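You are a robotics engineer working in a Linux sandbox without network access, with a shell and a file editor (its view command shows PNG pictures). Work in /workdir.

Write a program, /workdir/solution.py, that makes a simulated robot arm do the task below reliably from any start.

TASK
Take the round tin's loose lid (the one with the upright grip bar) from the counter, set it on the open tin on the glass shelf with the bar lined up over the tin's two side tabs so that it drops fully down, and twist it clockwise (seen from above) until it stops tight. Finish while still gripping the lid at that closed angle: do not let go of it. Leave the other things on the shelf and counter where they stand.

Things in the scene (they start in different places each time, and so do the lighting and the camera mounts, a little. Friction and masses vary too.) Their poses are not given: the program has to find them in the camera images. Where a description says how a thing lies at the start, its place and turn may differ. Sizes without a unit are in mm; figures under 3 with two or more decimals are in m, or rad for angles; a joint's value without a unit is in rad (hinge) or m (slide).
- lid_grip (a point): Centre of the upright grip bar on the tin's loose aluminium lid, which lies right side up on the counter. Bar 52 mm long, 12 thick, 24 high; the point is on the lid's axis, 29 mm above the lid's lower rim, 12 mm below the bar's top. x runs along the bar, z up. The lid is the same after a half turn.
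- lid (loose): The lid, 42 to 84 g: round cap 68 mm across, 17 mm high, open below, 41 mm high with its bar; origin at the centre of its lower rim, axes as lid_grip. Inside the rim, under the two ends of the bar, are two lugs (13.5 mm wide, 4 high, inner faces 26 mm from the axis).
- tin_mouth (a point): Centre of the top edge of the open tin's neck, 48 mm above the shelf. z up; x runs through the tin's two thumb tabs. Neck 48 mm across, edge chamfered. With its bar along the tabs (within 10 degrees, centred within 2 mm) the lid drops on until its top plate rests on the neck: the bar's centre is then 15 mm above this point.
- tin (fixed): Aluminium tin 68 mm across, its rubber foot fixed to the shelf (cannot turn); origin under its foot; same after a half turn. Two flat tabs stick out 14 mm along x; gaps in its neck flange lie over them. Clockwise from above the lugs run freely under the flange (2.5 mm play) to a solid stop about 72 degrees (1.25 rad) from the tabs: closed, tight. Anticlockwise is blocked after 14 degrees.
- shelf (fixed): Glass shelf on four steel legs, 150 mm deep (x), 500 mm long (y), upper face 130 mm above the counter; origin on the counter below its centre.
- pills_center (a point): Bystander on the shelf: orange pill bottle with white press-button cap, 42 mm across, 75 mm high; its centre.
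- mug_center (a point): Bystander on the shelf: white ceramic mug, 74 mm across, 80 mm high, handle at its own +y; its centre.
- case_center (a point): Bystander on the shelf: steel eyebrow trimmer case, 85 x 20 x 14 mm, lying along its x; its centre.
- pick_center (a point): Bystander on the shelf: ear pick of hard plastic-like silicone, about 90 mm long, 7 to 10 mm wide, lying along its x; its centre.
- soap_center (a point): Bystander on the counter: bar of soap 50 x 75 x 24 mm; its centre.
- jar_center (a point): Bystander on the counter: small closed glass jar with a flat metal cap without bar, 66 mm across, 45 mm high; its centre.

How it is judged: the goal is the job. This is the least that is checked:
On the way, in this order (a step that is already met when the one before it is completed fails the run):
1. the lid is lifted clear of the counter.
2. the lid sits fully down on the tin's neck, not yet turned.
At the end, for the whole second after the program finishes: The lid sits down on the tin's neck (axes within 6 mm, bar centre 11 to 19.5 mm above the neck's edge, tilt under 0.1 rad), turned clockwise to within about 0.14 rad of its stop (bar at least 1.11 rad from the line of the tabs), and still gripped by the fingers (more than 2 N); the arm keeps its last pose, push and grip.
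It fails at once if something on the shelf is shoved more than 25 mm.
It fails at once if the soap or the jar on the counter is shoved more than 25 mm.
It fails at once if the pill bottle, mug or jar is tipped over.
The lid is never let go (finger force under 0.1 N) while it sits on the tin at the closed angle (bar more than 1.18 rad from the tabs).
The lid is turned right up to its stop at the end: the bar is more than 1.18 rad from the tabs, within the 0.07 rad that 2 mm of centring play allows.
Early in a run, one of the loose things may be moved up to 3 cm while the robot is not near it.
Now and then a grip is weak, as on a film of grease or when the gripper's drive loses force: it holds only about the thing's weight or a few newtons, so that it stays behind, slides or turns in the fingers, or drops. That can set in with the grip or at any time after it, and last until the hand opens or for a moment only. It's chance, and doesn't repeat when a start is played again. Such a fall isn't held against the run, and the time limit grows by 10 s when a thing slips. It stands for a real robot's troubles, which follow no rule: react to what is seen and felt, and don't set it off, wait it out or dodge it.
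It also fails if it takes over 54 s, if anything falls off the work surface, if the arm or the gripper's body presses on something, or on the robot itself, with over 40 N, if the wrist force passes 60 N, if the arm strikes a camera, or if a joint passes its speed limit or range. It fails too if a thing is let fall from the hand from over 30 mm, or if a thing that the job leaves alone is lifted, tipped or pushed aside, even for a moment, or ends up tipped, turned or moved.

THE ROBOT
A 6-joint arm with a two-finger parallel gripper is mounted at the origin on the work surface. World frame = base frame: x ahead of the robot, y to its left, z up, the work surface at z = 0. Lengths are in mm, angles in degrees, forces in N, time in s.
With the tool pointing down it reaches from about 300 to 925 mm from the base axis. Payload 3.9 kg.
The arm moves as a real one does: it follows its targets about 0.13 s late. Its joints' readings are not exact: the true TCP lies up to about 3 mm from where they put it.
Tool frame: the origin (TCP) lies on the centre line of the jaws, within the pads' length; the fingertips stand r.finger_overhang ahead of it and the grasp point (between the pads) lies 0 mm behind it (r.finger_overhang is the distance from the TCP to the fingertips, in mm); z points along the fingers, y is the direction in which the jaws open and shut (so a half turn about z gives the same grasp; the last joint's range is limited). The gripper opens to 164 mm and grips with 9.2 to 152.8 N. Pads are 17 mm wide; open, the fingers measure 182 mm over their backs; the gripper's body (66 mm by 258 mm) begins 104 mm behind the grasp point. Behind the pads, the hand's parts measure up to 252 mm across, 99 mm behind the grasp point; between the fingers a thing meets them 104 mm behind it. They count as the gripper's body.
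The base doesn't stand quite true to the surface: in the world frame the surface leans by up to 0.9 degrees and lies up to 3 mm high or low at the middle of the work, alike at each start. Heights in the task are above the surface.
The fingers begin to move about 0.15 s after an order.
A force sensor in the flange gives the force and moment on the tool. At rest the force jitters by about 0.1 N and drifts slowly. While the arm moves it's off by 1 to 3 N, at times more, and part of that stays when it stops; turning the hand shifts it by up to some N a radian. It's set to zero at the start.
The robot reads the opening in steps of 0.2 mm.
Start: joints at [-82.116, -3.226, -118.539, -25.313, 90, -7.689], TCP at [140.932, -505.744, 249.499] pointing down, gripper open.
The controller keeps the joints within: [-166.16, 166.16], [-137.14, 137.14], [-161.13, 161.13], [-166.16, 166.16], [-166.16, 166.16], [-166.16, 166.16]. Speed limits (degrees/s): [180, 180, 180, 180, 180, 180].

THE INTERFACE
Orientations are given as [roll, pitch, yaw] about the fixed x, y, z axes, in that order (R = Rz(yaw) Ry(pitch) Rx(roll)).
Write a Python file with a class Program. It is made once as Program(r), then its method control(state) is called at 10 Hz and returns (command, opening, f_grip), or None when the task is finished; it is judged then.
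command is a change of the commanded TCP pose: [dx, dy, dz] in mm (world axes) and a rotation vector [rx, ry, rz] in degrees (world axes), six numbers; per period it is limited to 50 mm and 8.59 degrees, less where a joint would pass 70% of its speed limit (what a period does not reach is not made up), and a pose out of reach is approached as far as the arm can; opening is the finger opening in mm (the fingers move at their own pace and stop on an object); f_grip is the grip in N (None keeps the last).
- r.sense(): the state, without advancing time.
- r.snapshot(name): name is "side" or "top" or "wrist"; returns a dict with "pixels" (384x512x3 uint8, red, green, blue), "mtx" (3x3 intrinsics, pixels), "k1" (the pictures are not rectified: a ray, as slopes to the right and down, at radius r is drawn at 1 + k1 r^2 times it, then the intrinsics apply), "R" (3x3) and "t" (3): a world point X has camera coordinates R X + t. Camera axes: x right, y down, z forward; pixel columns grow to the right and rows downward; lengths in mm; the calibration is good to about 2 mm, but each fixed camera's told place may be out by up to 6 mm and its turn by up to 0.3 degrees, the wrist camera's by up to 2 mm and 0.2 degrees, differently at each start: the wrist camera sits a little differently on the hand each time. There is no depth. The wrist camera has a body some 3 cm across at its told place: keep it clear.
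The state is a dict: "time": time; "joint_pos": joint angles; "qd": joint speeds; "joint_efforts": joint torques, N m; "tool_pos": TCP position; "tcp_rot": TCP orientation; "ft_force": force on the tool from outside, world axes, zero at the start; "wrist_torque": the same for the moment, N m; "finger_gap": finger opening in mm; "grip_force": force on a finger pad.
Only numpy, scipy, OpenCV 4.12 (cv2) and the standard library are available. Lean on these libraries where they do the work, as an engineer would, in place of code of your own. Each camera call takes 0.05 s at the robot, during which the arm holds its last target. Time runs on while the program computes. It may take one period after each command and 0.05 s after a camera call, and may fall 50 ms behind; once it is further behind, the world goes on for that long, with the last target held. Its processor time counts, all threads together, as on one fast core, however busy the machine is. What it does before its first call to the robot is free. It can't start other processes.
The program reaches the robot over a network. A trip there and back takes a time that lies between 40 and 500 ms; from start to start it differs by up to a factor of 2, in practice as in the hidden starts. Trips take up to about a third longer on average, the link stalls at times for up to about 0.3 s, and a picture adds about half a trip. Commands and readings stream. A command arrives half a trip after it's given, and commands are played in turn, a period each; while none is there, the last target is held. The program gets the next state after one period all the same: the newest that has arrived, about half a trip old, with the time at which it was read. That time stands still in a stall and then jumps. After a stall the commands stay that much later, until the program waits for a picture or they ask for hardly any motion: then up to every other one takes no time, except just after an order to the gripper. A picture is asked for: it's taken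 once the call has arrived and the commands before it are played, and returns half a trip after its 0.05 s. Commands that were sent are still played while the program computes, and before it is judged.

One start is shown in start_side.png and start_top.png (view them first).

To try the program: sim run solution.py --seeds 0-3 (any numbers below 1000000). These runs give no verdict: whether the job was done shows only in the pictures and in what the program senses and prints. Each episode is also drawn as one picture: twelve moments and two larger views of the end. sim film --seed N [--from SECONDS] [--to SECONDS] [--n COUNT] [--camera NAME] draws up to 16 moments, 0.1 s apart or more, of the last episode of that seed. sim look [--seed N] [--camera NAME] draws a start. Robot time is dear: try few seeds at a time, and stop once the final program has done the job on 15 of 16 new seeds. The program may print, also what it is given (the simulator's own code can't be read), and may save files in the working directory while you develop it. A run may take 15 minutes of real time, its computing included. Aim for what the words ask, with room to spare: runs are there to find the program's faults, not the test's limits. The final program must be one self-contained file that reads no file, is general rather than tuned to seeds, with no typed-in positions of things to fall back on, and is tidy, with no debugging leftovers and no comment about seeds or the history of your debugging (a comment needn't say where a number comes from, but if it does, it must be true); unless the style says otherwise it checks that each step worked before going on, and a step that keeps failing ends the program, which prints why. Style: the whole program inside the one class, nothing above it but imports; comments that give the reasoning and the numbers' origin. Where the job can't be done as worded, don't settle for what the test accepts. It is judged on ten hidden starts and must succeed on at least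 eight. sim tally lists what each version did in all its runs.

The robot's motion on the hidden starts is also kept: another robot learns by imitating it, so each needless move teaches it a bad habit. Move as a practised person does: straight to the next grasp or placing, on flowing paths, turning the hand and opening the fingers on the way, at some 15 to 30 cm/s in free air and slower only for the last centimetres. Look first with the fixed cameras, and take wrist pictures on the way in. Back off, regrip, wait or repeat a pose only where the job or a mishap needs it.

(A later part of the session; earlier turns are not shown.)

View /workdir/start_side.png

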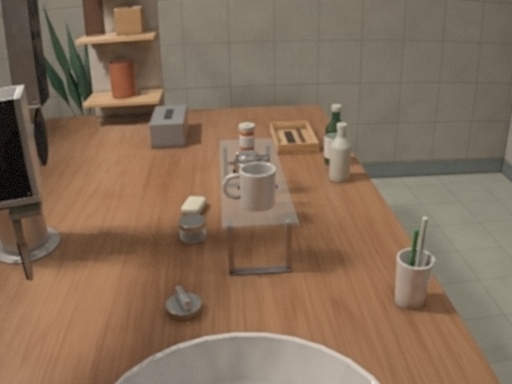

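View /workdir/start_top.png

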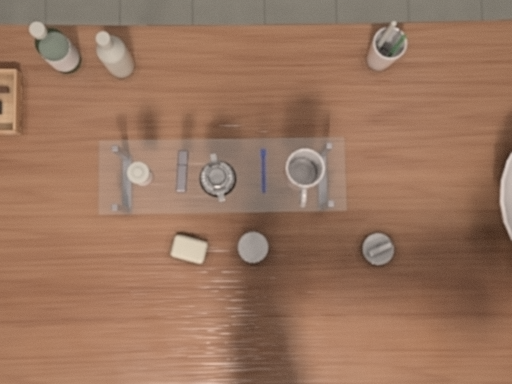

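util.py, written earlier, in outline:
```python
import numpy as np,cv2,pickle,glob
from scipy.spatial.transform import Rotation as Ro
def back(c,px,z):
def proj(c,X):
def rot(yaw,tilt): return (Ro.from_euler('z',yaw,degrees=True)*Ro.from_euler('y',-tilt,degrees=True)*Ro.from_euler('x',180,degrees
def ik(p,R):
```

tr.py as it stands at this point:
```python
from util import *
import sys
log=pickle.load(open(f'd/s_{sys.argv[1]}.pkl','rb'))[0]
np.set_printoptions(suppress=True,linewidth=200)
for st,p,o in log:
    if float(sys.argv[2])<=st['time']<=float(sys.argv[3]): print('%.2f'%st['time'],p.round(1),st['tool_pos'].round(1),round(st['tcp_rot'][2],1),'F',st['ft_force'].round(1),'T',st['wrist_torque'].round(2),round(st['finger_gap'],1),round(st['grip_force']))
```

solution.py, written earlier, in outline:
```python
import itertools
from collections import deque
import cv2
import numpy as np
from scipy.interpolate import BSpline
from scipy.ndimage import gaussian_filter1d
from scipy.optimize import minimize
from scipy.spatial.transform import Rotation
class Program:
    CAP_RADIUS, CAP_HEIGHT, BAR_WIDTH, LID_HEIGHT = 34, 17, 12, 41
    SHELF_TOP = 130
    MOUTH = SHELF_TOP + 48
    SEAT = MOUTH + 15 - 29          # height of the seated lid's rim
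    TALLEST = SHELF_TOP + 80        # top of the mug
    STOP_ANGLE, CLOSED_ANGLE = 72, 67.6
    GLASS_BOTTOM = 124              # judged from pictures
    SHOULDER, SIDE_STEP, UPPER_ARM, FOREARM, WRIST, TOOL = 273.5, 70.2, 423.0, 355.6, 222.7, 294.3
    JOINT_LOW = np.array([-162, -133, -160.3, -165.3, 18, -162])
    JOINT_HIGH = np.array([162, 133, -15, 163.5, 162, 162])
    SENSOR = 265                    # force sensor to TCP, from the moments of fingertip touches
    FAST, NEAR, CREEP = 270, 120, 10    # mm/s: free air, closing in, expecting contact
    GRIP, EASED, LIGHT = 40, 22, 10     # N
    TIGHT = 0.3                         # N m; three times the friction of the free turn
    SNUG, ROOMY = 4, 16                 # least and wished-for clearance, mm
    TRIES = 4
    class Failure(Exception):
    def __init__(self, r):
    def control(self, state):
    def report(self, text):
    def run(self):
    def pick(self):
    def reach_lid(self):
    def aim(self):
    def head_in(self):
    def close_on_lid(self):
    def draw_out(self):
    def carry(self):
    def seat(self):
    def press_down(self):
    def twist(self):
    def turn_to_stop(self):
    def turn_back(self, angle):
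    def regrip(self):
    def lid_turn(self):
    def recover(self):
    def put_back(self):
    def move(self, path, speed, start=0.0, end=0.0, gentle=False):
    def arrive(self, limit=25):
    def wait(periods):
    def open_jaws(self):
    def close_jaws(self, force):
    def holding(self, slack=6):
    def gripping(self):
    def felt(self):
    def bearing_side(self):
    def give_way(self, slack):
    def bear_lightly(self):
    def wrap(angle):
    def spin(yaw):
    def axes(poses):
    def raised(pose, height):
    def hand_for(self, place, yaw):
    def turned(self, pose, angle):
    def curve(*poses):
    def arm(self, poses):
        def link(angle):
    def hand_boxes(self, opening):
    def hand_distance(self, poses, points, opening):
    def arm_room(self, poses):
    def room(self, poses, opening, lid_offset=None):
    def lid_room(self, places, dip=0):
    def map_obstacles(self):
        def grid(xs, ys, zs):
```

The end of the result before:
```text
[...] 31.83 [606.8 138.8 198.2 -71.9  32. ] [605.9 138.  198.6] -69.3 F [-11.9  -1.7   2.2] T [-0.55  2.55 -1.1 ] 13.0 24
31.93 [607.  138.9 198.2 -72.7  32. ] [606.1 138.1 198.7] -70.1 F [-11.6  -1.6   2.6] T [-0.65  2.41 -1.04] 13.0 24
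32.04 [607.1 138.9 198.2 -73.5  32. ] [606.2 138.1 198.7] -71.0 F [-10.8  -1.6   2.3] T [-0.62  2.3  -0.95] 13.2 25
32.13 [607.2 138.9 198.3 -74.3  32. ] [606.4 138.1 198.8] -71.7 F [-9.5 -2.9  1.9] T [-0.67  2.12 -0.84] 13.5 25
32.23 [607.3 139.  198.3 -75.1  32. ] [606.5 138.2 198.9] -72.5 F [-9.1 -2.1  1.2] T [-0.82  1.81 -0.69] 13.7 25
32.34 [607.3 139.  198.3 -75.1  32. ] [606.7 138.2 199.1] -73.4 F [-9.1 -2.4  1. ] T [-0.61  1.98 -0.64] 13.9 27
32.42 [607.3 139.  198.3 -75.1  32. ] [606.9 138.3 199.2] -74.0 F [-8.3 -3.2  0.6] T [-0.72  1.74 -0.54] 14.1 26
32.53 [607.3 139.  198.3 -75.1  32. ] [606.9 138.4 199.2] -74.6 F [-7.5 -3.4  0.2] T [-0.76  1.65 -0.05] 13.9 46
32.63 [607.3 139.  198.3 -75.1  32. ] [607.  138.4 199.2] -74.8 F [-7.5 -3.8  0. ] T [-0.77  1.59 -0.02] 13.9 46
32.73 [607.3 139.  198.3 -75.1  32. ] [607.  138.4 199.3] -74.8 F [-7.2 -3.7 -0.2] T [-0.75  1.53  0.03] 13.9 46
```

```bash
cd /workdir && cat > seatz.py <<'E'
from util import *
import glob,re
from solution import Program as P
np.set_printoptions(suppress=True,linewidth=200,precision=1)
for s in [0,1,2,5,55,60,100,101,102,103,104,105,106,107]:
    log,shots,fits=pickle.load(open(f'd/s_{s}.pkl','rb'))
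    # last close on counter
    g=[(st,p) for st,p,o in log if o==0 and p[2]<60 and st['grip_force']>30]
    if not g: continue
    g=[(st,p) for st,p,o in log if o==0 and p[2]<60 and st['grip_force']>30]
    st,p=min(g[-8:],key=lambda a:a[1][2])
    tins=[f[5][0] for f in fits if len(f[3])>150]
    lids=[f[5][0] for f in fits if len(f[3])==120]
    ih=[l for l in lids if l[2]<-10]; lc=[l for l in lids if l[2]>-10 and abs(l[0]-p[0])<30]
    # contact
    c=None
    for i,(a,q,o) in enumerate(log):
        if i>5 and q[2]>150 and o==0 and abs(q[2]-log[i-1][1][2]+1)<.01 and c is None: c=i
    F0=log[c][0]['ft_force'][2]
    k=next((a['tool_pos'][2] for a,q,o in log[c:] if a['ft_force'][2]-F0>3),0)
    t=tins[0]
    print(s,'grasp',p,'gap',round(st['finger_gap']),'tinxy',t[:2],'contact %.1f'%k,'| prior %.1f'%(k-(p[2]-P.surface(p)+P.surface(t)+164)),'| seen1 %.1f seen2 %.1f'%(k-(t[2]+164-ih[0][2]),k-(t[2]+164-ih[1][2])),' tinz-surf %.1f lidz-surf %.1f'%(t[2]-P.surface(t),lc[-1][2]-P.surface(p)))
E
python3 seatz.py
cat > tw.py <<'E'
from util import *
import sys
from solution import Program as P
np.set_printoptions(suppress=True,linewidth=200,precision=1)
for s in sys.argv[1:]:
    log,shots,fits=pickle.load(open(f'd/s_{s}.pkl','rb'))
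    print(s); ih=[f[5][0] for f in fits if len(f[3])==120 and f[5][0][2]<-10][-1]
    L=log[-24:]; F0,T0=L[0][0]['ft_force'],L[0][0]['wrist_torque']
    for st,p,o in L:
        arm=(265*P.axes(p)[:,2]+P.spin(p[3])@ih[:3])/1000
        F=st['ft_force']-F0; M=st['wrist_torque']-T0-np.cross(arm,F)
        print(' ',p,'%.1f'%st['tcp_rot'][2],'F',F,'M %.2f'%M[2],round(st['finger_gap'],1),round(st['grip_force']))
E
python3 tw.py 100 101 103 104 106 2
```

```text
0 grasp [466.3 148.7  25.6  -3.2  19.5] gap 67 tinxy [565.5 217.1] contact 185.4 | prior -2.8 | seen1 0.4 seen2 -1.5  tinz-surf -0.1 lidz-surf -0.4
1 grasp [ 502.1 -249.2   26.1  -16.7    4. ] gap 68 tinxy [ 662.1 -122.9] contact 184.1 | prior -3.7 | seen1 0.2 seen2 -2.1  tinz-surf 1.1 lidz-surf 0.5
2 grasp [ 661.  -175.5   24.    -3.    -8. ] gap 67 tinxy [ 533.9 -290.5] contact 183.2 | prior -6.7 | seen1 0.0 seen2 -1.7  tinz-surf -1.9 lidz-surf -1.4
5 grasp [ 379.8 -253.2   54.9 -111.6    0. ] gap 12 tinxy [663.9 208.5] contact 199.0 | prior -15.3 | seen1 1.2 seen2 -0.7  tinz-surf -0.7 lidz-surf -0.4
55 grasp [429.  -52.2  36.6  -2.1   4. ] gap 68 tinxy [554.2 -43.5] contact 184.7 | prior -14.3 | seen1 0.0 seen2 -2.6  tinz-surf 1.0 lidz-surf -0.2
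60 grasp [ 681.2 -193.4   21.3    3.3   -8. ] gap 67 tinxy [ 560.7 -309.2] contact 182.4 | prior -4.7 | seen1 0.0 seen2 -0.6  tinz-surf -2.1 lidz-surf -1.9
100 grasp [455.7 102.6  41.1  -5.    0. ] gap 12 tinxy [642.9 -85.4] contact 200.4 | prior -2.7 | seen1 0.1 seen2 -2.2  tinz-surf 1.4 lidz-surf -0.9
101 grasp [430.1 114.   26.2  -3.5   4. ] gap 68 tinxy [ 601.6 -166.6] contact 185.7 | prior -2.8 | seen1 0.0 seen2 -1.9  tinz-surf 2.0 lidz-surf 0.0
102 grasp [ 311.1 -299.    43.6  -21.     0. ] gap 12 tinxy [ 616.2 -144.2] contact 200.5 | prior -2.8 | seen1 0.0 seen2 -2.1  tinz-surf -0.2 lidz-surf -1.1
103 grasp [528.4 231.8  41.  -85.    0. ] gap 12 tinxy [ 618.3 -276.1] contact 201.0 | prior -3.8 | seen1 0.0 seen2 -0.2  tinz-surf 1.7 lidz-surf -1.0
104 grasp [ 400.9 -206.6   44.3   37.5    0. ] gap 12 tinxy [652.1 -63.7] contact 201.5 | prior -3.2 | seen1 0.0 seen2 -2.0  tinz-surf 2.6 lidz-surf 0.8
105 grasp [464.8 304.7  44.5  44.   32. ] gap 12 tinxy [609.3 129.5] contact 196.1 | prior -10.9 | seen1 -4.8 seen2 -6.3  tinz-surf -1.3 lidz-surf 0.2
106 grasp [ 542.4 -260.2   27.1   -0.5   14. ] gap 67 tinxy [648.7  34.2] contact 184.6 | prior -4.5 | seen1 0.0 seen2 -2.1  tinz-surf 0.8 lidz-surf 1.0
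107 grasp [ 379.7 -208.6   44.1  -44.     0. ] gap 12 tinxy [611.1  97.5] contact 204.7 | prior 0.2 | seen1 6.5 seen2 3.9  tinz-surf -1.2 lidz-surf 0.1
100
  [644.2 -86.6 199.7  42.7   0. ] 59.7 F [0. 0. 0.] M 0.00 11.9 22
  [644.  -86.8 199.7  36.2   0. ] 53.8 F [ 1.8 -1.  -2.5] M -0.04 11.9 22
  [643.9 -86.9 199.8  29.7   0. ] 47.5 F [ 3.6 -1.3 -3.8] M -0.04 11.9 22
  [643.7 -87.1 199.8  23.2   0. ] 41.1 F [ 3.8 -1.  -5.6] M -0.07 11.9 22
  [643.5 -87.2 199.9  16.7   0. ] 35.1 F [ 4.5 -1.9 -6. ] M -0.05 11.9 22
  [643.3 -87.3 199.9  11.5   0. ] 28.1 F [ 5.1 -1.9 -7.2] M -0.07 11.9 22
  [643.2 -87.3 199.9   8.4   0. ] 21.6 F [ 5.  -2.4 -6. ] M -0.07 11.9 22
  [643.1 -87.3 199.9   6.5   0. ] 15.7 F [ 5.1 -2.6 -7. ] M -0.08 11.9 22
  [643.1 -87.3 199.9   5.4   0. ] 11.6 F [ 6.3 -4.1 -7.3] M -0.09 11.9 22
  [643.  -87.3 200.    4.6   0. ] 8.4 F [ 5.9 -2.8 -6.6] M -0.08 11.9 22
  [643.  -87.3 200.    3.8   0. ] 6.5 F [ 6.  -2.7 -7.5] M -0.08 11.9 22
  [643.  -87.3 200.    3.    0. ] 5.4 F [ 5.8 -1.3 -6.6] M -0.07 11.9 22
  [643.  -87.3 200.    2.2   0. ] 4.4 F [ 7.4 -1.1 -7.5] M -0.06 11.9 22
  [642.9 -87.3 200.    1.4   0. ] 3.8 F [ 8.5 -0.6 -8.3] M -0.03 11.9 22
  [642.9 -87.3 200.    0.6   0. ] 2.9 F [ 9.   0.9 -8.5] M 0.05 11.9 22
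  [642.9 -87.4 200.   -0.2   0. ] 2.0 F [ 9.2  1.5 -8. ] M 0.11 11.9 22
  [642.8 -87.4 200.   -1.    0. ] 1.2 F [ 9.1  2.1 -7.5] M 0.13 11.9 22
  [642.8 -87.4 200.   -1.8   0. ] 0.5 F [ 9.7  2.6 -7.9] M 0.16 11.9 22
  [642.8 -87.4 200.   -2.6   0. ] -0.3 F [10.   3.3 -8.2] M 0.19 11.9 22
  [642.8 -87.4 200.   -2.6   0. ] -1.2 F [ 9.1  3.4 -7.4] M 0.26 11.9 22
  [642.8 -87.4 200.   -2.6   0. ] -1.9 F [ 9.7  3.  -8.1] M 0.32 12.2 23
  [642.8 -87.4 200.   -2.6   0. ] -2.3 F [10.   3.7 -8.6] M 0.53 11.9 41
  [642.8 -87.4 200.   -2.6   0. ] -2.5 F [10.2  3.7 -8. ] M 0.55 11.9 41
  [642.8 -87.4 200.   -2.6   0. ] -2.5 F [10.5  3.7 -8.3] M 0.55 11.9 41
101
  [ 600.5 -165.3  183.9 -135.9    4. ] -104.3 F [0. 0. 0.] M 0.00 68.1 22
  [ 600.6 -165.2  184.  -142.4    4. ] -110.6 F [-0.  -0.2  0.2] M -0.00 68.1 22
  [ 600.8 -165.1  184.1 -147.6    4. ] -116.5 F [ 0.4 -0.2 -0.9] M -0.01 68.1 22
  [ 600.8 -165.1  184.2 -150.7    4. ] -123.5 F [ 1.2 -0.4 -1. ] M -0.01 68.1 22
  [ 600.9 -165.   184.2 -152.5    4. ] -130.0 F [ 1.4  0.1 -1.3] M 0.02 68.1 22
  [ 600.9 -165.   184.3 -153.7    4. ] -136.4 F [ 1.3 -1.2 -1.9] M 0.00 68.1 22
  [ 600.9 -165.   184.3 -154.5    4. ] -142.9 F [ 0.9 -1.7 -2.1] M -0.02 68.1 22
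  [ 601.  -165.   184.4 -155.3    4. ] -147.2 F [ 1.  -2.7 -2.7] M -0.01 68.1 22
  [ 601.  -165.   184.4 -156.1    4. ] -150.3 F [ 2.4 -3.  -3.2] M -0.04 68.1 22
  [ 601.  -165.   184.5 -156.9    4. ] -152.4 F [ 1.8 -3.  -3.4] M -0.04 68.1 22
  [ 601.  -165.   184.5 -157.7    4. ] -153.4 F [ 2.  -3.1 -3.4] M -0.04 68.1 22
  [ 601.  -165.   184.6 -158.5    4. ] -154.4 F [ 2.2 -3.5 -3.6] M -0.05 68.1 22
  [ 601.1 -165.   184.6 -159.3    4. ] -155.3 F [ 2.  -3.7 -3.8] M -0.03 68.1 22
  [ 601.1 -165.   184.7 -160.1    4. ] -156.2 F [ 2.2 -3.2 -4.2] M -0.05 68.1 22
  [ 601.1 -165.   184.7 -160.9    4. ] -156.8 F [ 1.6 -3.7 -4.4] M -0.03 68.1 22
  [ 601.1 -164.9  184.7 -161.7    4. ] -157.7 F [ 2.  -3.7 -4.7] M -0.02 68.1 22
  [ 601.2 -164.9  184.8 -162.5    4. ] -158.5 F [ 2.3 -3.4 -4.7] M -0.04 68.1 22
  [ 601.2 -164.9  184.8 -163.3    4. ] -159.2 F [ 1.6 -3.2 -4.3] M -0.02 68.1 22
  [ 601.2 -164.9  184.8 -164.1    4. ] -160.1 F [ 0.8 -2.7 -3.7] M 0.23 68.1 22
  [ 601.2 -164.9  184.8 -164.1    4. ] -160.8 F [ 0.8 -3.3 -3.6] M 0.55 68.1 22
  [ 601.2 -164.9  184.8 -164.1    4. ] -161.5 F [ 1.4 -4.  -4.8] M 0.93 68.1 22
  [ 601.2 -164.9  184.8 -164.1    4. ] -162.3 F [ 1.6 -4.5 -5.1] M 1.33 68.1 22
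  [ 601.2 -164.9  184.8 -164.1    4. ] -163.0 F [ 3.6 -5.4 -6.9] M 1.83 67.9 40
  [ 601.2 -164.9  184.8 -164.1    4. ] -163.8 F [ 0.8 -5.7 -1.3] M 0.87 67.9 40
103
  [ 618.1 -276.8  200.4    3.2    0. ] 21.6 F [0. 0. 0.] M 0.00 11.9 22
  [ 618.  -276.7  200.5   -3.3    0. ] 15.9 F [ 0.2  0.4 -1. ] M -0.01 11.9 22
  [ 617.9 -276.7  200.5   -9.8    0. ] 9.0 F [ 0.8 -0.3 -2. ] M -0.03 11.9 22
  [ 617.9 -276.6  200.6  -16.3    0. ] 2.6 F [ 0.9 -0.4 -2.4] M -0.06 11.9 22
  [ 617.8 -276.6  200.6  -22.8    0. ] -3.9 F [ 1.3 -0.3 -3.3] M -0.04 11.9 22
  [ 617.8 -276.5  200.7  -28.     0. ] -6.1 F [ 1.2  0.5 -3.2] M -0.06 11.9 22
  [ 617.7 -276.5  200.7  -31.1    0. ] -16.3 F [ 2.1 -0.6 -5.2] M -0.06 11.9 22
  [ 617.7 -276.5  200.7  -33.     0. ] -22.5 F [ 2.5 -1.1 -5.6] M -0.07 11.9 22
  [ 617.7 -276.5  200.7  -34.1    0. ] -27.6 F [ 2.6 -0.3 -6. ] M -0.09 11.9 22
  [ 617.7 -276.4  200.7  -34.9    0. ] -30.8 F [ 2.4 -0.3 -5.8] M -0.07 11.9 22
  [ 617.7 -276.4  200.7  -35.7    0. ] -32.7 F [ 2.4 -1.2 -5.8] M -0.07 11.9 22
  [ 617.7 -276.4  200.8  -36.5    0. ] -33.9 F [ 2.8 -1.9 -5.6] M -0.08 11.9 22
  [ 617.7 -276.4  200.8  -37.3    0. ] -34.9 F [ 2.6 -1.3 -5.6] M -0.07 11.9 22
  [ 617.7 -276.4  200.8  -38.1    0. ] -35.8 F [ 2.7 -1.3 -5.4] M -0.07 11.9 22
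  [ 617.7 -276.4  200.8  -38.9    0. ] -36.5 F [ 3.  -1.1 -5.8] M -0.05 11.9 22
  [ 617.7 -276.4  200.8  -39.7    0. ] -37.4 F [ 4.8 -0.7 -6.5] M -0.01 11.9 22
  [ 617.7 -276.4  200.8  -40.5    0. ] -38.2 F [ 5.9 -0.5 -6.6] M 0.03 11.9 22
  [ 617.7 -276.4  200.8  -41.3    0. ] -38.9 F [ 7.3 -0.4 -7.8] M 0.14 11.9 22
  [ 617.7 -276.4  200.8  -42.1    0. ] -39.7 F [ 8.3 -0.3 -7.7] M 0.30 11.9 22
  [ 617.7 -276.4  200.8  -42.1    0. ] -40.5 F [ 8.2 -1.2 -7.8] M 0.42 11.9 23
  [ 617.7 -276.4  200.8  -42.1    0. ] -41.3 F [ 7.6 -0.9 -7.7] M 0.45 11.9 23
  [ 617.7 -276.4  200.8  -42.1    0. ] -41.8 F [ 7.9 -1.1 -7.3] M 0.62 11.9 41
  [ 617.7 -276.4  200.8  -42.1    0. ] -41.9 F [ 7.4 -0.7 -7. ] M 0.62 11.9 41
  [ 617.7 -276.4  200.8  -42.1    0. ] -42.0 F [ 7.5 -0.9 -7.3] M 0.63 11.9 41
104
  [651.  -65.4 200.  -46.1   0. ] -26.5 F [0. 0. 0.] M 0.00 11.9 22
  [650.8 -65.3 200.1 -52.6   0. ] -31.5 F [ 0.7  0.2 -2.8] M -0.01 11.9 22
  [650.6 -65.1 200.2 -59.1   0. ] -38.2 F [ 0.7 -0.1 -2.9] M 0.00 11.9 22
  [650.5 -64.9 200.2 -65.6   0. ] -44.6 F [ 0.6 -0.3 -4.4] M -0.00 11.9 22
  [650.3 -64.7 200.3 -72.1   0. ] -50.0 F [ 0.3 -0.5 -4.5] M 0.01 11.9 22
  [650.3 -64.6 200.3 -77.3   0. ] -57.6 F [ 0.8 -1.2 -4.8] M 0.00 11.9 22
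  [650.2 -64.5 200.4 -80.4   0. ] -64.1 F [ 1.1 -1.6 -5.2] M 0.01 11.9 22
  [650.2 -64.4 200.4 -82.3   0. ] -70.4 F [ 0.7 -1.9 -5.6] M -0.00 11.9 22
  [650.2 -64.4 200.4 -83.4   0. ] -75.6 F [ 0.1 -2.1 -5.5] M 0.01 11.9 22
  [650.2 -64.3 200.5 -84.2   0. ] -79.2 F [ 0.3 -1.7 -5.7] M 0.01 11.9 22
  [650.2 -64.3 200.5 -85.    0. ] -81.5 F [ 1.3 -2.3 -5.5] M 0.01 11.9 22
  [650.1 -64.3 200.6 -85.8   0. ] -83.0 F [ 0.5 -1.7 -5.8] M 0.02 11.9 22
  [650.1 -64.2 200.6 -86.6   0. ] -84.0 F [ 0.8 -2.  -5.7] M 0.02 11.9 22
  [650.1 -64.2 200.6 -87.4   0. ] -84.7 F [ 0.7 -1.9 -6.1] M 0.02 11.9 22
  [650.1 -64.2 200.7 -88.2   0. ] -85.6 F [ 0.3 -1.5 -6. ] M 0.02 11.9 22
  [650.1 -64.2 200.7 -89.    0. ] -86.4 F [ 0.2 -1.5 -6.4] M 0.03 11.9 22
  [650.1 -64.1 200.7 -89.8   0. ] -87.2 F [ 2.  -2.3 -7. ] M 0.07 11.9 22
  [650.1 -64.1 200.8 -90.6   0. ] -88.0 F [ 4.4 -3.4 -7.9] M 0.16 11.9 22
  [650.1 -64.1 200.8 -91.4   0. ] -88.8 F [ 7.2 -4.4 -9. ] M 0.26 11.9 22
  [650.1 -64.1 200.8 -91.4   0. ] -89.6 F [ 7.6 -4.8 -9.3] M 0.36 11.9 22
  [650.1 -64.1 200.8 -91.4   0. ] -90.4 F [ 7.8 -4.8 -9.1] M 0.43 11.9 22
  [650.1 -64.1 200.8 -91.4   0. ] -91.0 F [ 6.8 -4.6 -8.4] M 0.46 11.9 23
  [650.1 -64.1 200.8 -91.4   0. ] -91.3 F [ 7.7 -4.9 -9. ] M 0.64 11.7 41
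  [650.1 -64.1 200.8 -91.4   0. ] -91.3 F [ 7.6 -4.5 -8.7] M 0.65 11.7 41
106
  [643.9  34.2 182.9 -20.6  14. ] 2.5 F [0. 0. 0.] M 0.00 67.7 22
  [643.9  34.7 183.  -27.1  14. ] -1.9 F [0.6 0.9 2.3] M -0.06 67.7 22
  [644.   35.3 183.  -33.6  14. ] -7.5 F [0.5 0.5 0.8] M -0.03 67.7 22
  [644.1  35.8 183.1 -40.1  14. ] -13.8 F [0.3 0.8 1.3] M -0.03 67.7 22
  [644.3  36.3 183.2 -46.6  14. ] -20.2 F [0.9 1.1 1. ] M -0.08 67.7 22
  [644.6  36.7 183.2 -51.8  14. ] -26.7 F [0.4 1.3 0.6] M -0.06 67.7 22
  [644.7  36.9 183.3 -54.9  14. ] -33.2 F [1.1 2.  0.4] M -0.13 67.7 22
  [644.8  37.  183.3 -56.8  14. ] -33.8 F [1.4 1.7 0.3] M -0.14 67.7 22
  [644.8  37.1 183.3 -57.9  14. ] -45.9 F [ 2.1  2.6 -0.7] M -0.22 67.7 22
  [644.9  37.1 183.4 -58.7  14. ] -50.9 F [ 1.6  2.5 -1.1] M -0.20 67.7 22
  [644.9  37.2 183.4 -59.5  14. ] -54.2 F [ 2.2  2.3 -1. ] M -0.24 67.7 22
  [645.   37.2 183.4 -60.3  14. ] -56.4 F [ 4.8  1.8 -2.4] M -0.23 67.7 22
  [645.   37.3 183.4 -61.1  14. ] -57.6 F [ 6.2  2.2 -2.8] M -0.24 67.7 22
  [645.   37.3 183.5 -61.9  14. ] -58.7 F [ 6.6  2.  -2.9] M -0.20 67.7 22
  [645.1  37.4 183.5 -62.7  14. ] -59.5 F [ 7.3  1.5 -3.3] M -0.20 67.7 22
  [645.1  37.4 183.5 -63.5  14. ] -60.3 F [ 7.6  1.1 -3.3] M -0.19 67.7 22
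  [645.2  37.5 183.5 -64.3  14. ] -61.1 F [ 6.8  0.3 -2.9] M -0.15 67.7 22
  [645.2  37.5 183.5 -65.1  14. ] -61.9 F [ 7.  -0.6 -2.9] M -0.14 67.7 22
  [645.3  37.6 183.5 -65.9  14. ] -62.7 F [ 7.3 -1.3 -3.7] M -0.09 67.7 22
  [645.3  37.6 183.5 -65.9  14. ] -63.5 F [ 7.3 -2.4 -3.9] M 0.09 67.7 22
  [645.3  37.6 183.5 -65.9  14. ] -64.2 F [ 8.1 -3.  -3.4] M 0.39 67.7 22
  [645.3  37.6 183.5 -65.9  14. ] -65.0 F [ 9.6 -2.3 -5.4] M 0.83 67.3 39
  [645.3  37.6 183.5 -65.9  14. ] -65.5 F [ 9.6 -2.5 -4.8] M 1.17 67.3 39
  [645.3  37.6 183.5 -65.9  14. ] -65.7 F [ 9.8 -2.6 -4.6] M 1.18 67.3 39
2
  [ 532.2 -290.8  181.8  -53.9   -8. ] -29.7 F [0. 0. 0.] M 0.00 67.5 22
  [ 532.2 -290.6  181.9  -60.4   -8. ] -34.2 F [ 1.3 -1.7 -6.4] M -0.03 67.5 22
  [ 532.2 -290.4  181.9  -66.9   -8. ] -39.2 F [ 2.3 -1.5 -7.3] M 0.00 67.5 22
  [ 532.2 -290.3  182.   -73.4   -8. ] -45.3 F [ 2.2 -2.3 -7.5] M 0.01 67.5 22
  [ 532.2 -290.1  182.   -79.9   -8. ] -52.3 F [ 2.1 -3.  -8.5] M -0.01 67.5 22
  [ 532.3 -289.9  182.1  -85.1   -8. ] -58.2 F [ 2.5 -3.2 -9.1] M 0.03 67.5 22
  [ 532.3 -289.8  182.1  -88.2   -8. ] -65.3 F [ 1.9 -3.  -8.4] M 0.00 67.5 22
  [ 532.3 -289.8  182.2  -90.1   -8. ] -71.2 F [ 2.6 -3.8 -9.6] M 0.05 67.5 22
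  [ 532.4 -289.8  182.2  -91.2   -8. ] -77.6 F [ 2.6 -4.5 -9.6] M 0.06 67.5 22
  [ 532.4 -289.8  182.2  -92.    -8. ] -82.9 F [  2.1  -4.5 -10. ] M 0.03 67.5 22
  [ 532.4 -289.7  182.3  -92.8   -8. ] -86.9 F [  2.6  -4.5 -10. ] M 0.05 67.5 22
  [ 532.4 -289.7  182.3  -93.6   -8. ] -89.1 F [  1.1  -4.2 -10.2] M -0.00 67.5 22
  [ 532.4 -289.7  182.3  -94.4   -8. ] -90.7 F [  2.   -4.  -10.5] M 0.02 67.5 22
  [ 532.4 -289.7  182.4  -95.2   -8. ] -91.7 F [  2.1  -4.3 -10.7] M 0.05 67.5 22
  [ 532.4 -289.6  182.4  -96.    -8. ] -92.5 F [  2.1  -5.2 -11.7] M 0.07 67.5 22
  [ 532.4 -289.6  182.4  -96.8   -8. ] -93.3 F [  2.8  -6.3 -12.3] M 0.11 67.5 22
  [ 532.4 -289.6  182.4  -97.6   -8. ] -94.2 F [  4.   -7.5 -13.3] M 0.16 67.5 22
  [ 532.5 -289.6  182.4  -98.4   -8. ] -95.0 F [  6.7 -10.  -15.8] M 0.28 67.5 22
  [ 532.5 -289.6  182.3  -99.2   -8. ] -95.7 F [  7.3  -9.3 -16.3] M 0.56 67.3 22
  [ 532.5 -289.6  182.3  -99.2   -8. ] -96.4 F [  6.8  -9.2 -16.3] M 0.94 67.3 22
  [ 532.5 -289.6  182.3  -99.2   -8. ] -97.2 F [  5.5  -8.4 -14.1] M 1.12 67.3 22
  [ 532.5 -289.6  182.3  -99.2   -8. ] -98.0 F [  4.1  -4.8 -11.8] M 1.06 67.3 22
  [ 532.5 -289.6  182.3  -99.2   -8. ] -98.6 F [  5.5  -6.7 -13.2] M 1.75 67.1 40
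  [ 532.5 -289.6  182.3  -99.2   -8. ] -99.0 F [-1.2 -1.3 -7.3] M 0.73 67.1 40
```

```bash
cd /workdir && python3 tr.py 107 3.5 9.1 | cut -c1-150; sim film --seed 107 --from 8.6 --to 11.0 --n 12 --camera wrist
```

```text
3.51 [ 379.7 -208.6   41.6  -44.     0. ] [ 378.3 -212.2   69.5] -44.0 F [1.6 1.3 0.6] T [ 0.    0.05 -0.1 ] 39.9 0
3.61 [ 379.7 -208.6   39.9  -44.     0. ] [ 379.5 -210.1   60.7] -44.0 F [2.  1.8 0.3] T [ 0.04  0.02 -0.1 ] 39.9 0
3.72 [ 379.7 -208.6   38.8  -44.     0. ] [ 379.8 -209.2   52.3] -44.0 F [1.6 1.6 0.6] T [ 0.    0.05 -0.08] 39.9 0
3.81 [ 379.7 -208.6   38.8  -44.     0. ] [ 379.8 -209.    47. ] -44.0 F [1.5 1.7 0.3] T [-0.    0.07 -0.11] 39.9 0
3.91 [ 379.7 -208.6   38.8  -44.     0. ] [ 379.8 -208.9   43.2] -44.0 F [1.5 1.5 0.2] T [-0.    0.05 -0.09] 39.9 0
4.01 [ 379.7 -208.6   38.8  -44.     0. ] [ 379.8 -208.9   40.9] -44.0 F [1.6 1.9 0.1] T [-0.02  0.04 -0.1 ] 39.9 0
4.12 [ 379.7 -208.6   38.8  -44.     0. ] [ 379.8 -208.8   39.5] -44.0 F [1.7 1.7 0.3] T [-0.02  0.05 -0.12] 39.9 0
4.22 [ 379.7 -208.6   38.8  -44.     0. ] [ 379.8 -208.9   39.2] -44.0 F [1.6 2.  0.2] T [-0.02  0.04 -0.1 ] 36.7 0
4.32 [ 379.7 -208.6   38.8  -44.     0. ] [ 379.8 -208.8   39.1] -44.0 F [1.5 1.6 0.3] T [-0.01  0.04 -0.09] 23.9 0
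4.41 [ 379.7 -208.6   44.1  -44.     0. ] [ 379.8 -208.8   39.1] -44.0 F [1.4 1.3 1.4] T [-0.02  0.14 -0.09] 11.7 40
4.80 [ 380.2 -208.2   55.8  -43.7    0. ] [ 379.9 -208.9   39.1] -44.0 F [1.9 1.  0.8] T [-0.05  0.   -0.09] 11.7 40
4.90 [ 382.6 -205.8   73.8  -42.1    0. ] [ 378.7 -207.9   40.7] -44.0 F [ 1.   1.6 -2.2] T [-0.    0.06 -0.1 ] 11.7 40
5.00 [ 388.9 -199.4   96.9  -38.1    0. ] [ 378.8 -207.6   48.4] -43.9 F [ 1.   1.3 -2. ] T [-0.06  0.04 -0.12] 11.7 40
5.10 [ 398.1 -189.4  120.   -32.     0. ] [ 380.4 -206.4   61.9] -43.0 F [ 0.6  1.2 -1.1] T [-0.1   0.08 -0.12] 11.7 40
5.19 [ 408.8 -177.4  141.5  -24.8    0. ] [ 384.  -203.2   78.3] -40.8 F [ 1.1  1.  -1.5] T [-0.13  0.11 -0.1 ] 11.7 40
5.30 [ 419.6 -164.7  160.9  -17.4    0. ] [ 391.8 -195.8  101.8] -36.0 F [ 0.8  1.4 -0.5] T [-0.11  0.08 -0.12] 11.7 40
5.39 [ 430.3 -151.8  178.2   -9.9    0. ] [ 400.4 -186.8  122.2] -30.4 F [ 2.9  2.5 -1.1] T [-0.08  0.04 -0.12] 11.7 40
5.49 [ 440.7 -138.7  193.9   -2.4    0. ] [ 410.8 -175.   143.2] -23.4 F [ 1.7  1.8 -0.1] T [-0.04  0.02 -0.11] 11.7 40
5.60 [ 451.1 -125.4  208.3    5.     0. ] [ 422.3 -161.4  163.7] -15.4 F [ 0.6  3.1 -0.9] T [-0.04 -0.02 -0.12] 11.7 40
5.70 [ 461.3 -112.   221.3   12.5    0. ] [ 432.7 -148.4  180.7] -8.0 F [ 2.1  2.5 -0.7] T [-0.03  0.01 -0.13] 11.7 40
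5.80 [471.5 -98.5 233.1  19.9   0. ] [ 443.1 -135.2  196.1] -0.5 F [ 1.   2.8 -1. ] T [-0.05 -0.01 -0.13] 11.7 40
5.90 [481.6 -84.8 243.5  27.4   0. ] [ 453.3 -121.9  210. ] 6.9 F [ 0.8  3.9 -1.1] T [-0.05 -0.   -0.11] 11.7 40
5.99 [491.7 -71.1 252.2  34.8   0. ] [ 462.7 -109.6  221.8] 13.8 F [1.8 4.6 0.5] T [-0.06  0.01 -0.11] 11.7 40
6.09 [501.7 -57.4 259.2  42.3   0. ] [472.9 -96.1 233.8] 21.2 F [ 0.2  4.2 -0.2] T [-0.04 -0.   -0.09] 11.7 40
6.19 [511.7 -43.5 264.4  49.8   0. ] [483.  -82.5 244.1] 28.7 F [-0.1  3.9 -1.1] T [-0.03 -0.02 -0.08] 11.7 40
6.30 [521.6 -29.6 267.8  57.2   0. ] [493.8 -67.6 253.2] 36.8 F [-1.4  5.  -0.2] T [-0.03 -0.02 -0.08] 11.7 40
6.40 [531.4 -15.6 269.3  64.7   0. ] [503.8 -53.8 259.7] 44.2 F [-1.1  5.   0.5] T [-0.07 -0.02 -0.06] 11.7 40
6.49 [541.2  -1.4 269.2  72.1   0. ] [512.9 -41.2 264.1] 51.0 F [-1.4  4.8 -0.2] T [-0.04 -0.01 -0.04] 11.7 40
6.60 [550.9  12.8 267.4  79.6   0. ] [523.6 -26.  267.3] 59.1 F [-0.1  6.   0.1] T [-0.07 -0.02 -0.  ] 11.7 40
6.70 [559.1  25.  264.4  85.9   0. ] [533.4 -12.  268.5] 66.6 F [-1.7  5.7  0.1] T [-0.08 -0.06 -0.02] 11.7 40
6.79 [564.9  33.7 261.8  90.4   0. ] [541.9   0.9 267.6] 73.4 F [-0.6  6.6  0.5] T [-0.03 -0.03  0.04] 11.7 40
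6.90 [569.2  40.2 259.4  93.8   0. ] [551.7  15.4 265.5] 80.9 F [-0.9  5.3 -0.1] T [ 0.03 -0.11  0.06] 11.7 40
7.00 [569.2  40.2 259.4  93.8   0. ] [558.9  26.4 262.8] 86.6 F [-2.6  5.5 -0.5] T [ 0.02 -0.1   0.06] 11.7 40
7.10 [571.3  42.9 258.1  93.8   0. ] [564.3  34.7 260.2] 90.9 F [-2.1  7.  -0.9] T [ 0.09 -0.14  0.06] 11.9 4
7.33 [574.1  46.5 256.3  93.8   0. ] [568.4  40.  259.1] 93.6 F [-3.3  4.4  0.1] T [-0.09 -0.04  0.09] 11.7 40
7.42 [578.2  51.9 253.9  93.3   0. ] [569.9  41.3 258.8] 93.7 F [-3.4  3.8 -0.2] T [-0.09 -0.02  0.06] 11.7 40
7.53 [583.8  59.4 250.4  92.7   0. ] [572.3  44.2 257.4] 93.7 F [-2.9  4.3 -0.3] T [-0.09 -0.    0.06] 11.7 40
7.62 [589.9  68.  246.   92.    0. ] [575.5  48.1 255.7] 93.5 F [-3.2  4.5 -0.4] T [-0.1  -0.    0.07] 11.7 40
7.72 [595.8  76.6 241.   91.3   0. ] [580.2  54.2 252.9] 93.1 F [-2.9  5.2  0.5] T [-0.12 -0.03  0.08] 11.7 40
7.83 [601.3  85.  235.2  90.6   0. ] [586.3  62.6 248.8] 92.4 F [-2.6  3.8  0.3] T [-0.09 -0.05  0.07] 11.7 40
7.92 [605.4  91.4 229.3  90.1   0. ] [592.2  71.  244.1] 91.7 F [-2.8  5.1 -0.1] T [-0.03 -0.06  0.05] 11.7 40
8.02 [607.9  95.5 223.9  89.8   0. ] [597.1  78.3 239.6] 91.2 F [-3.1  4.7 -0.3] T [-0.02 -0.07  0.02] 11.7 40
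8.12 [609.1  97.4 219.5  89.7   0. ] [602.3  86.4 233.5] 90.5 F [-2.7  5.1  0.2] T [-0.02 -0.1   0.06] 11.7 40
8.22 [609.4  98.  216.7  89.7   0. ] [605.8  92.  227.9] 90.1 F [-2.1  5.2 -0.5] T [ 0.   -0.1   0.06] 11.7 40
8.32 [609.5  98.1 215.2  89.6   0. ] [608.6  95.5 223.5] 89.9 F [-2.1  5.3  0.1] T [-0.02 -0.11  0.05] 11.7 40
8.42 [609.5  98.1 215.2  89.6   0. ] [609.8  97.  220.4] 89.7 F [-2.4  4.4 -0.1] T [-0.04 -0.09  0.06] 11.7 40
8.53 [609.5  98.1 214.2  89.6   0. ] [609.9  97.7 217.3] 89.7 F [-2.1  5.  -0.6] T [-0.06 -0.04  0.07] 11.7 22
8.62 [609.5  98.1 213.2  89.6   0. ] [609.8  97.8 216. ] 89.7 F [-2.8  5.5 -0.5] T [-0.06 -0.03  0.07] 11.7 22
8.72 [609.5  98.1 212.2  89.6   0. ] [609.8  97.9 215.3] 89.6 F [-2.8  5.3  0.1] T [-0.08 -0.06  0.07] 11.7 22
8.82 [609.5  98.1 211.2  89.6   0. ] [609.7  97.9 214.3] 89.6 F [-2.6  5.4  0.1] T [-0.09 -0.06  0.07] 11.7 22
8.93 [609.5  98.1 210.2  89.6   0. ] [609.6  97.9 213.2] 89.6 F [-2.4  4.8  0.1] T [-0.06 -0.04  0.09] 11.7 22
9.01 [609.5  98.1 209.2  89.6   0. ] [609.6  97.9 212.3] 89.6 F [-2.5  5.2 -0. ] T [-0.08 -0.05  0.09] 11.7 22
picture: /workdir/pics/part_4_107.png
```

View /workdir/pics/part_4_107.png

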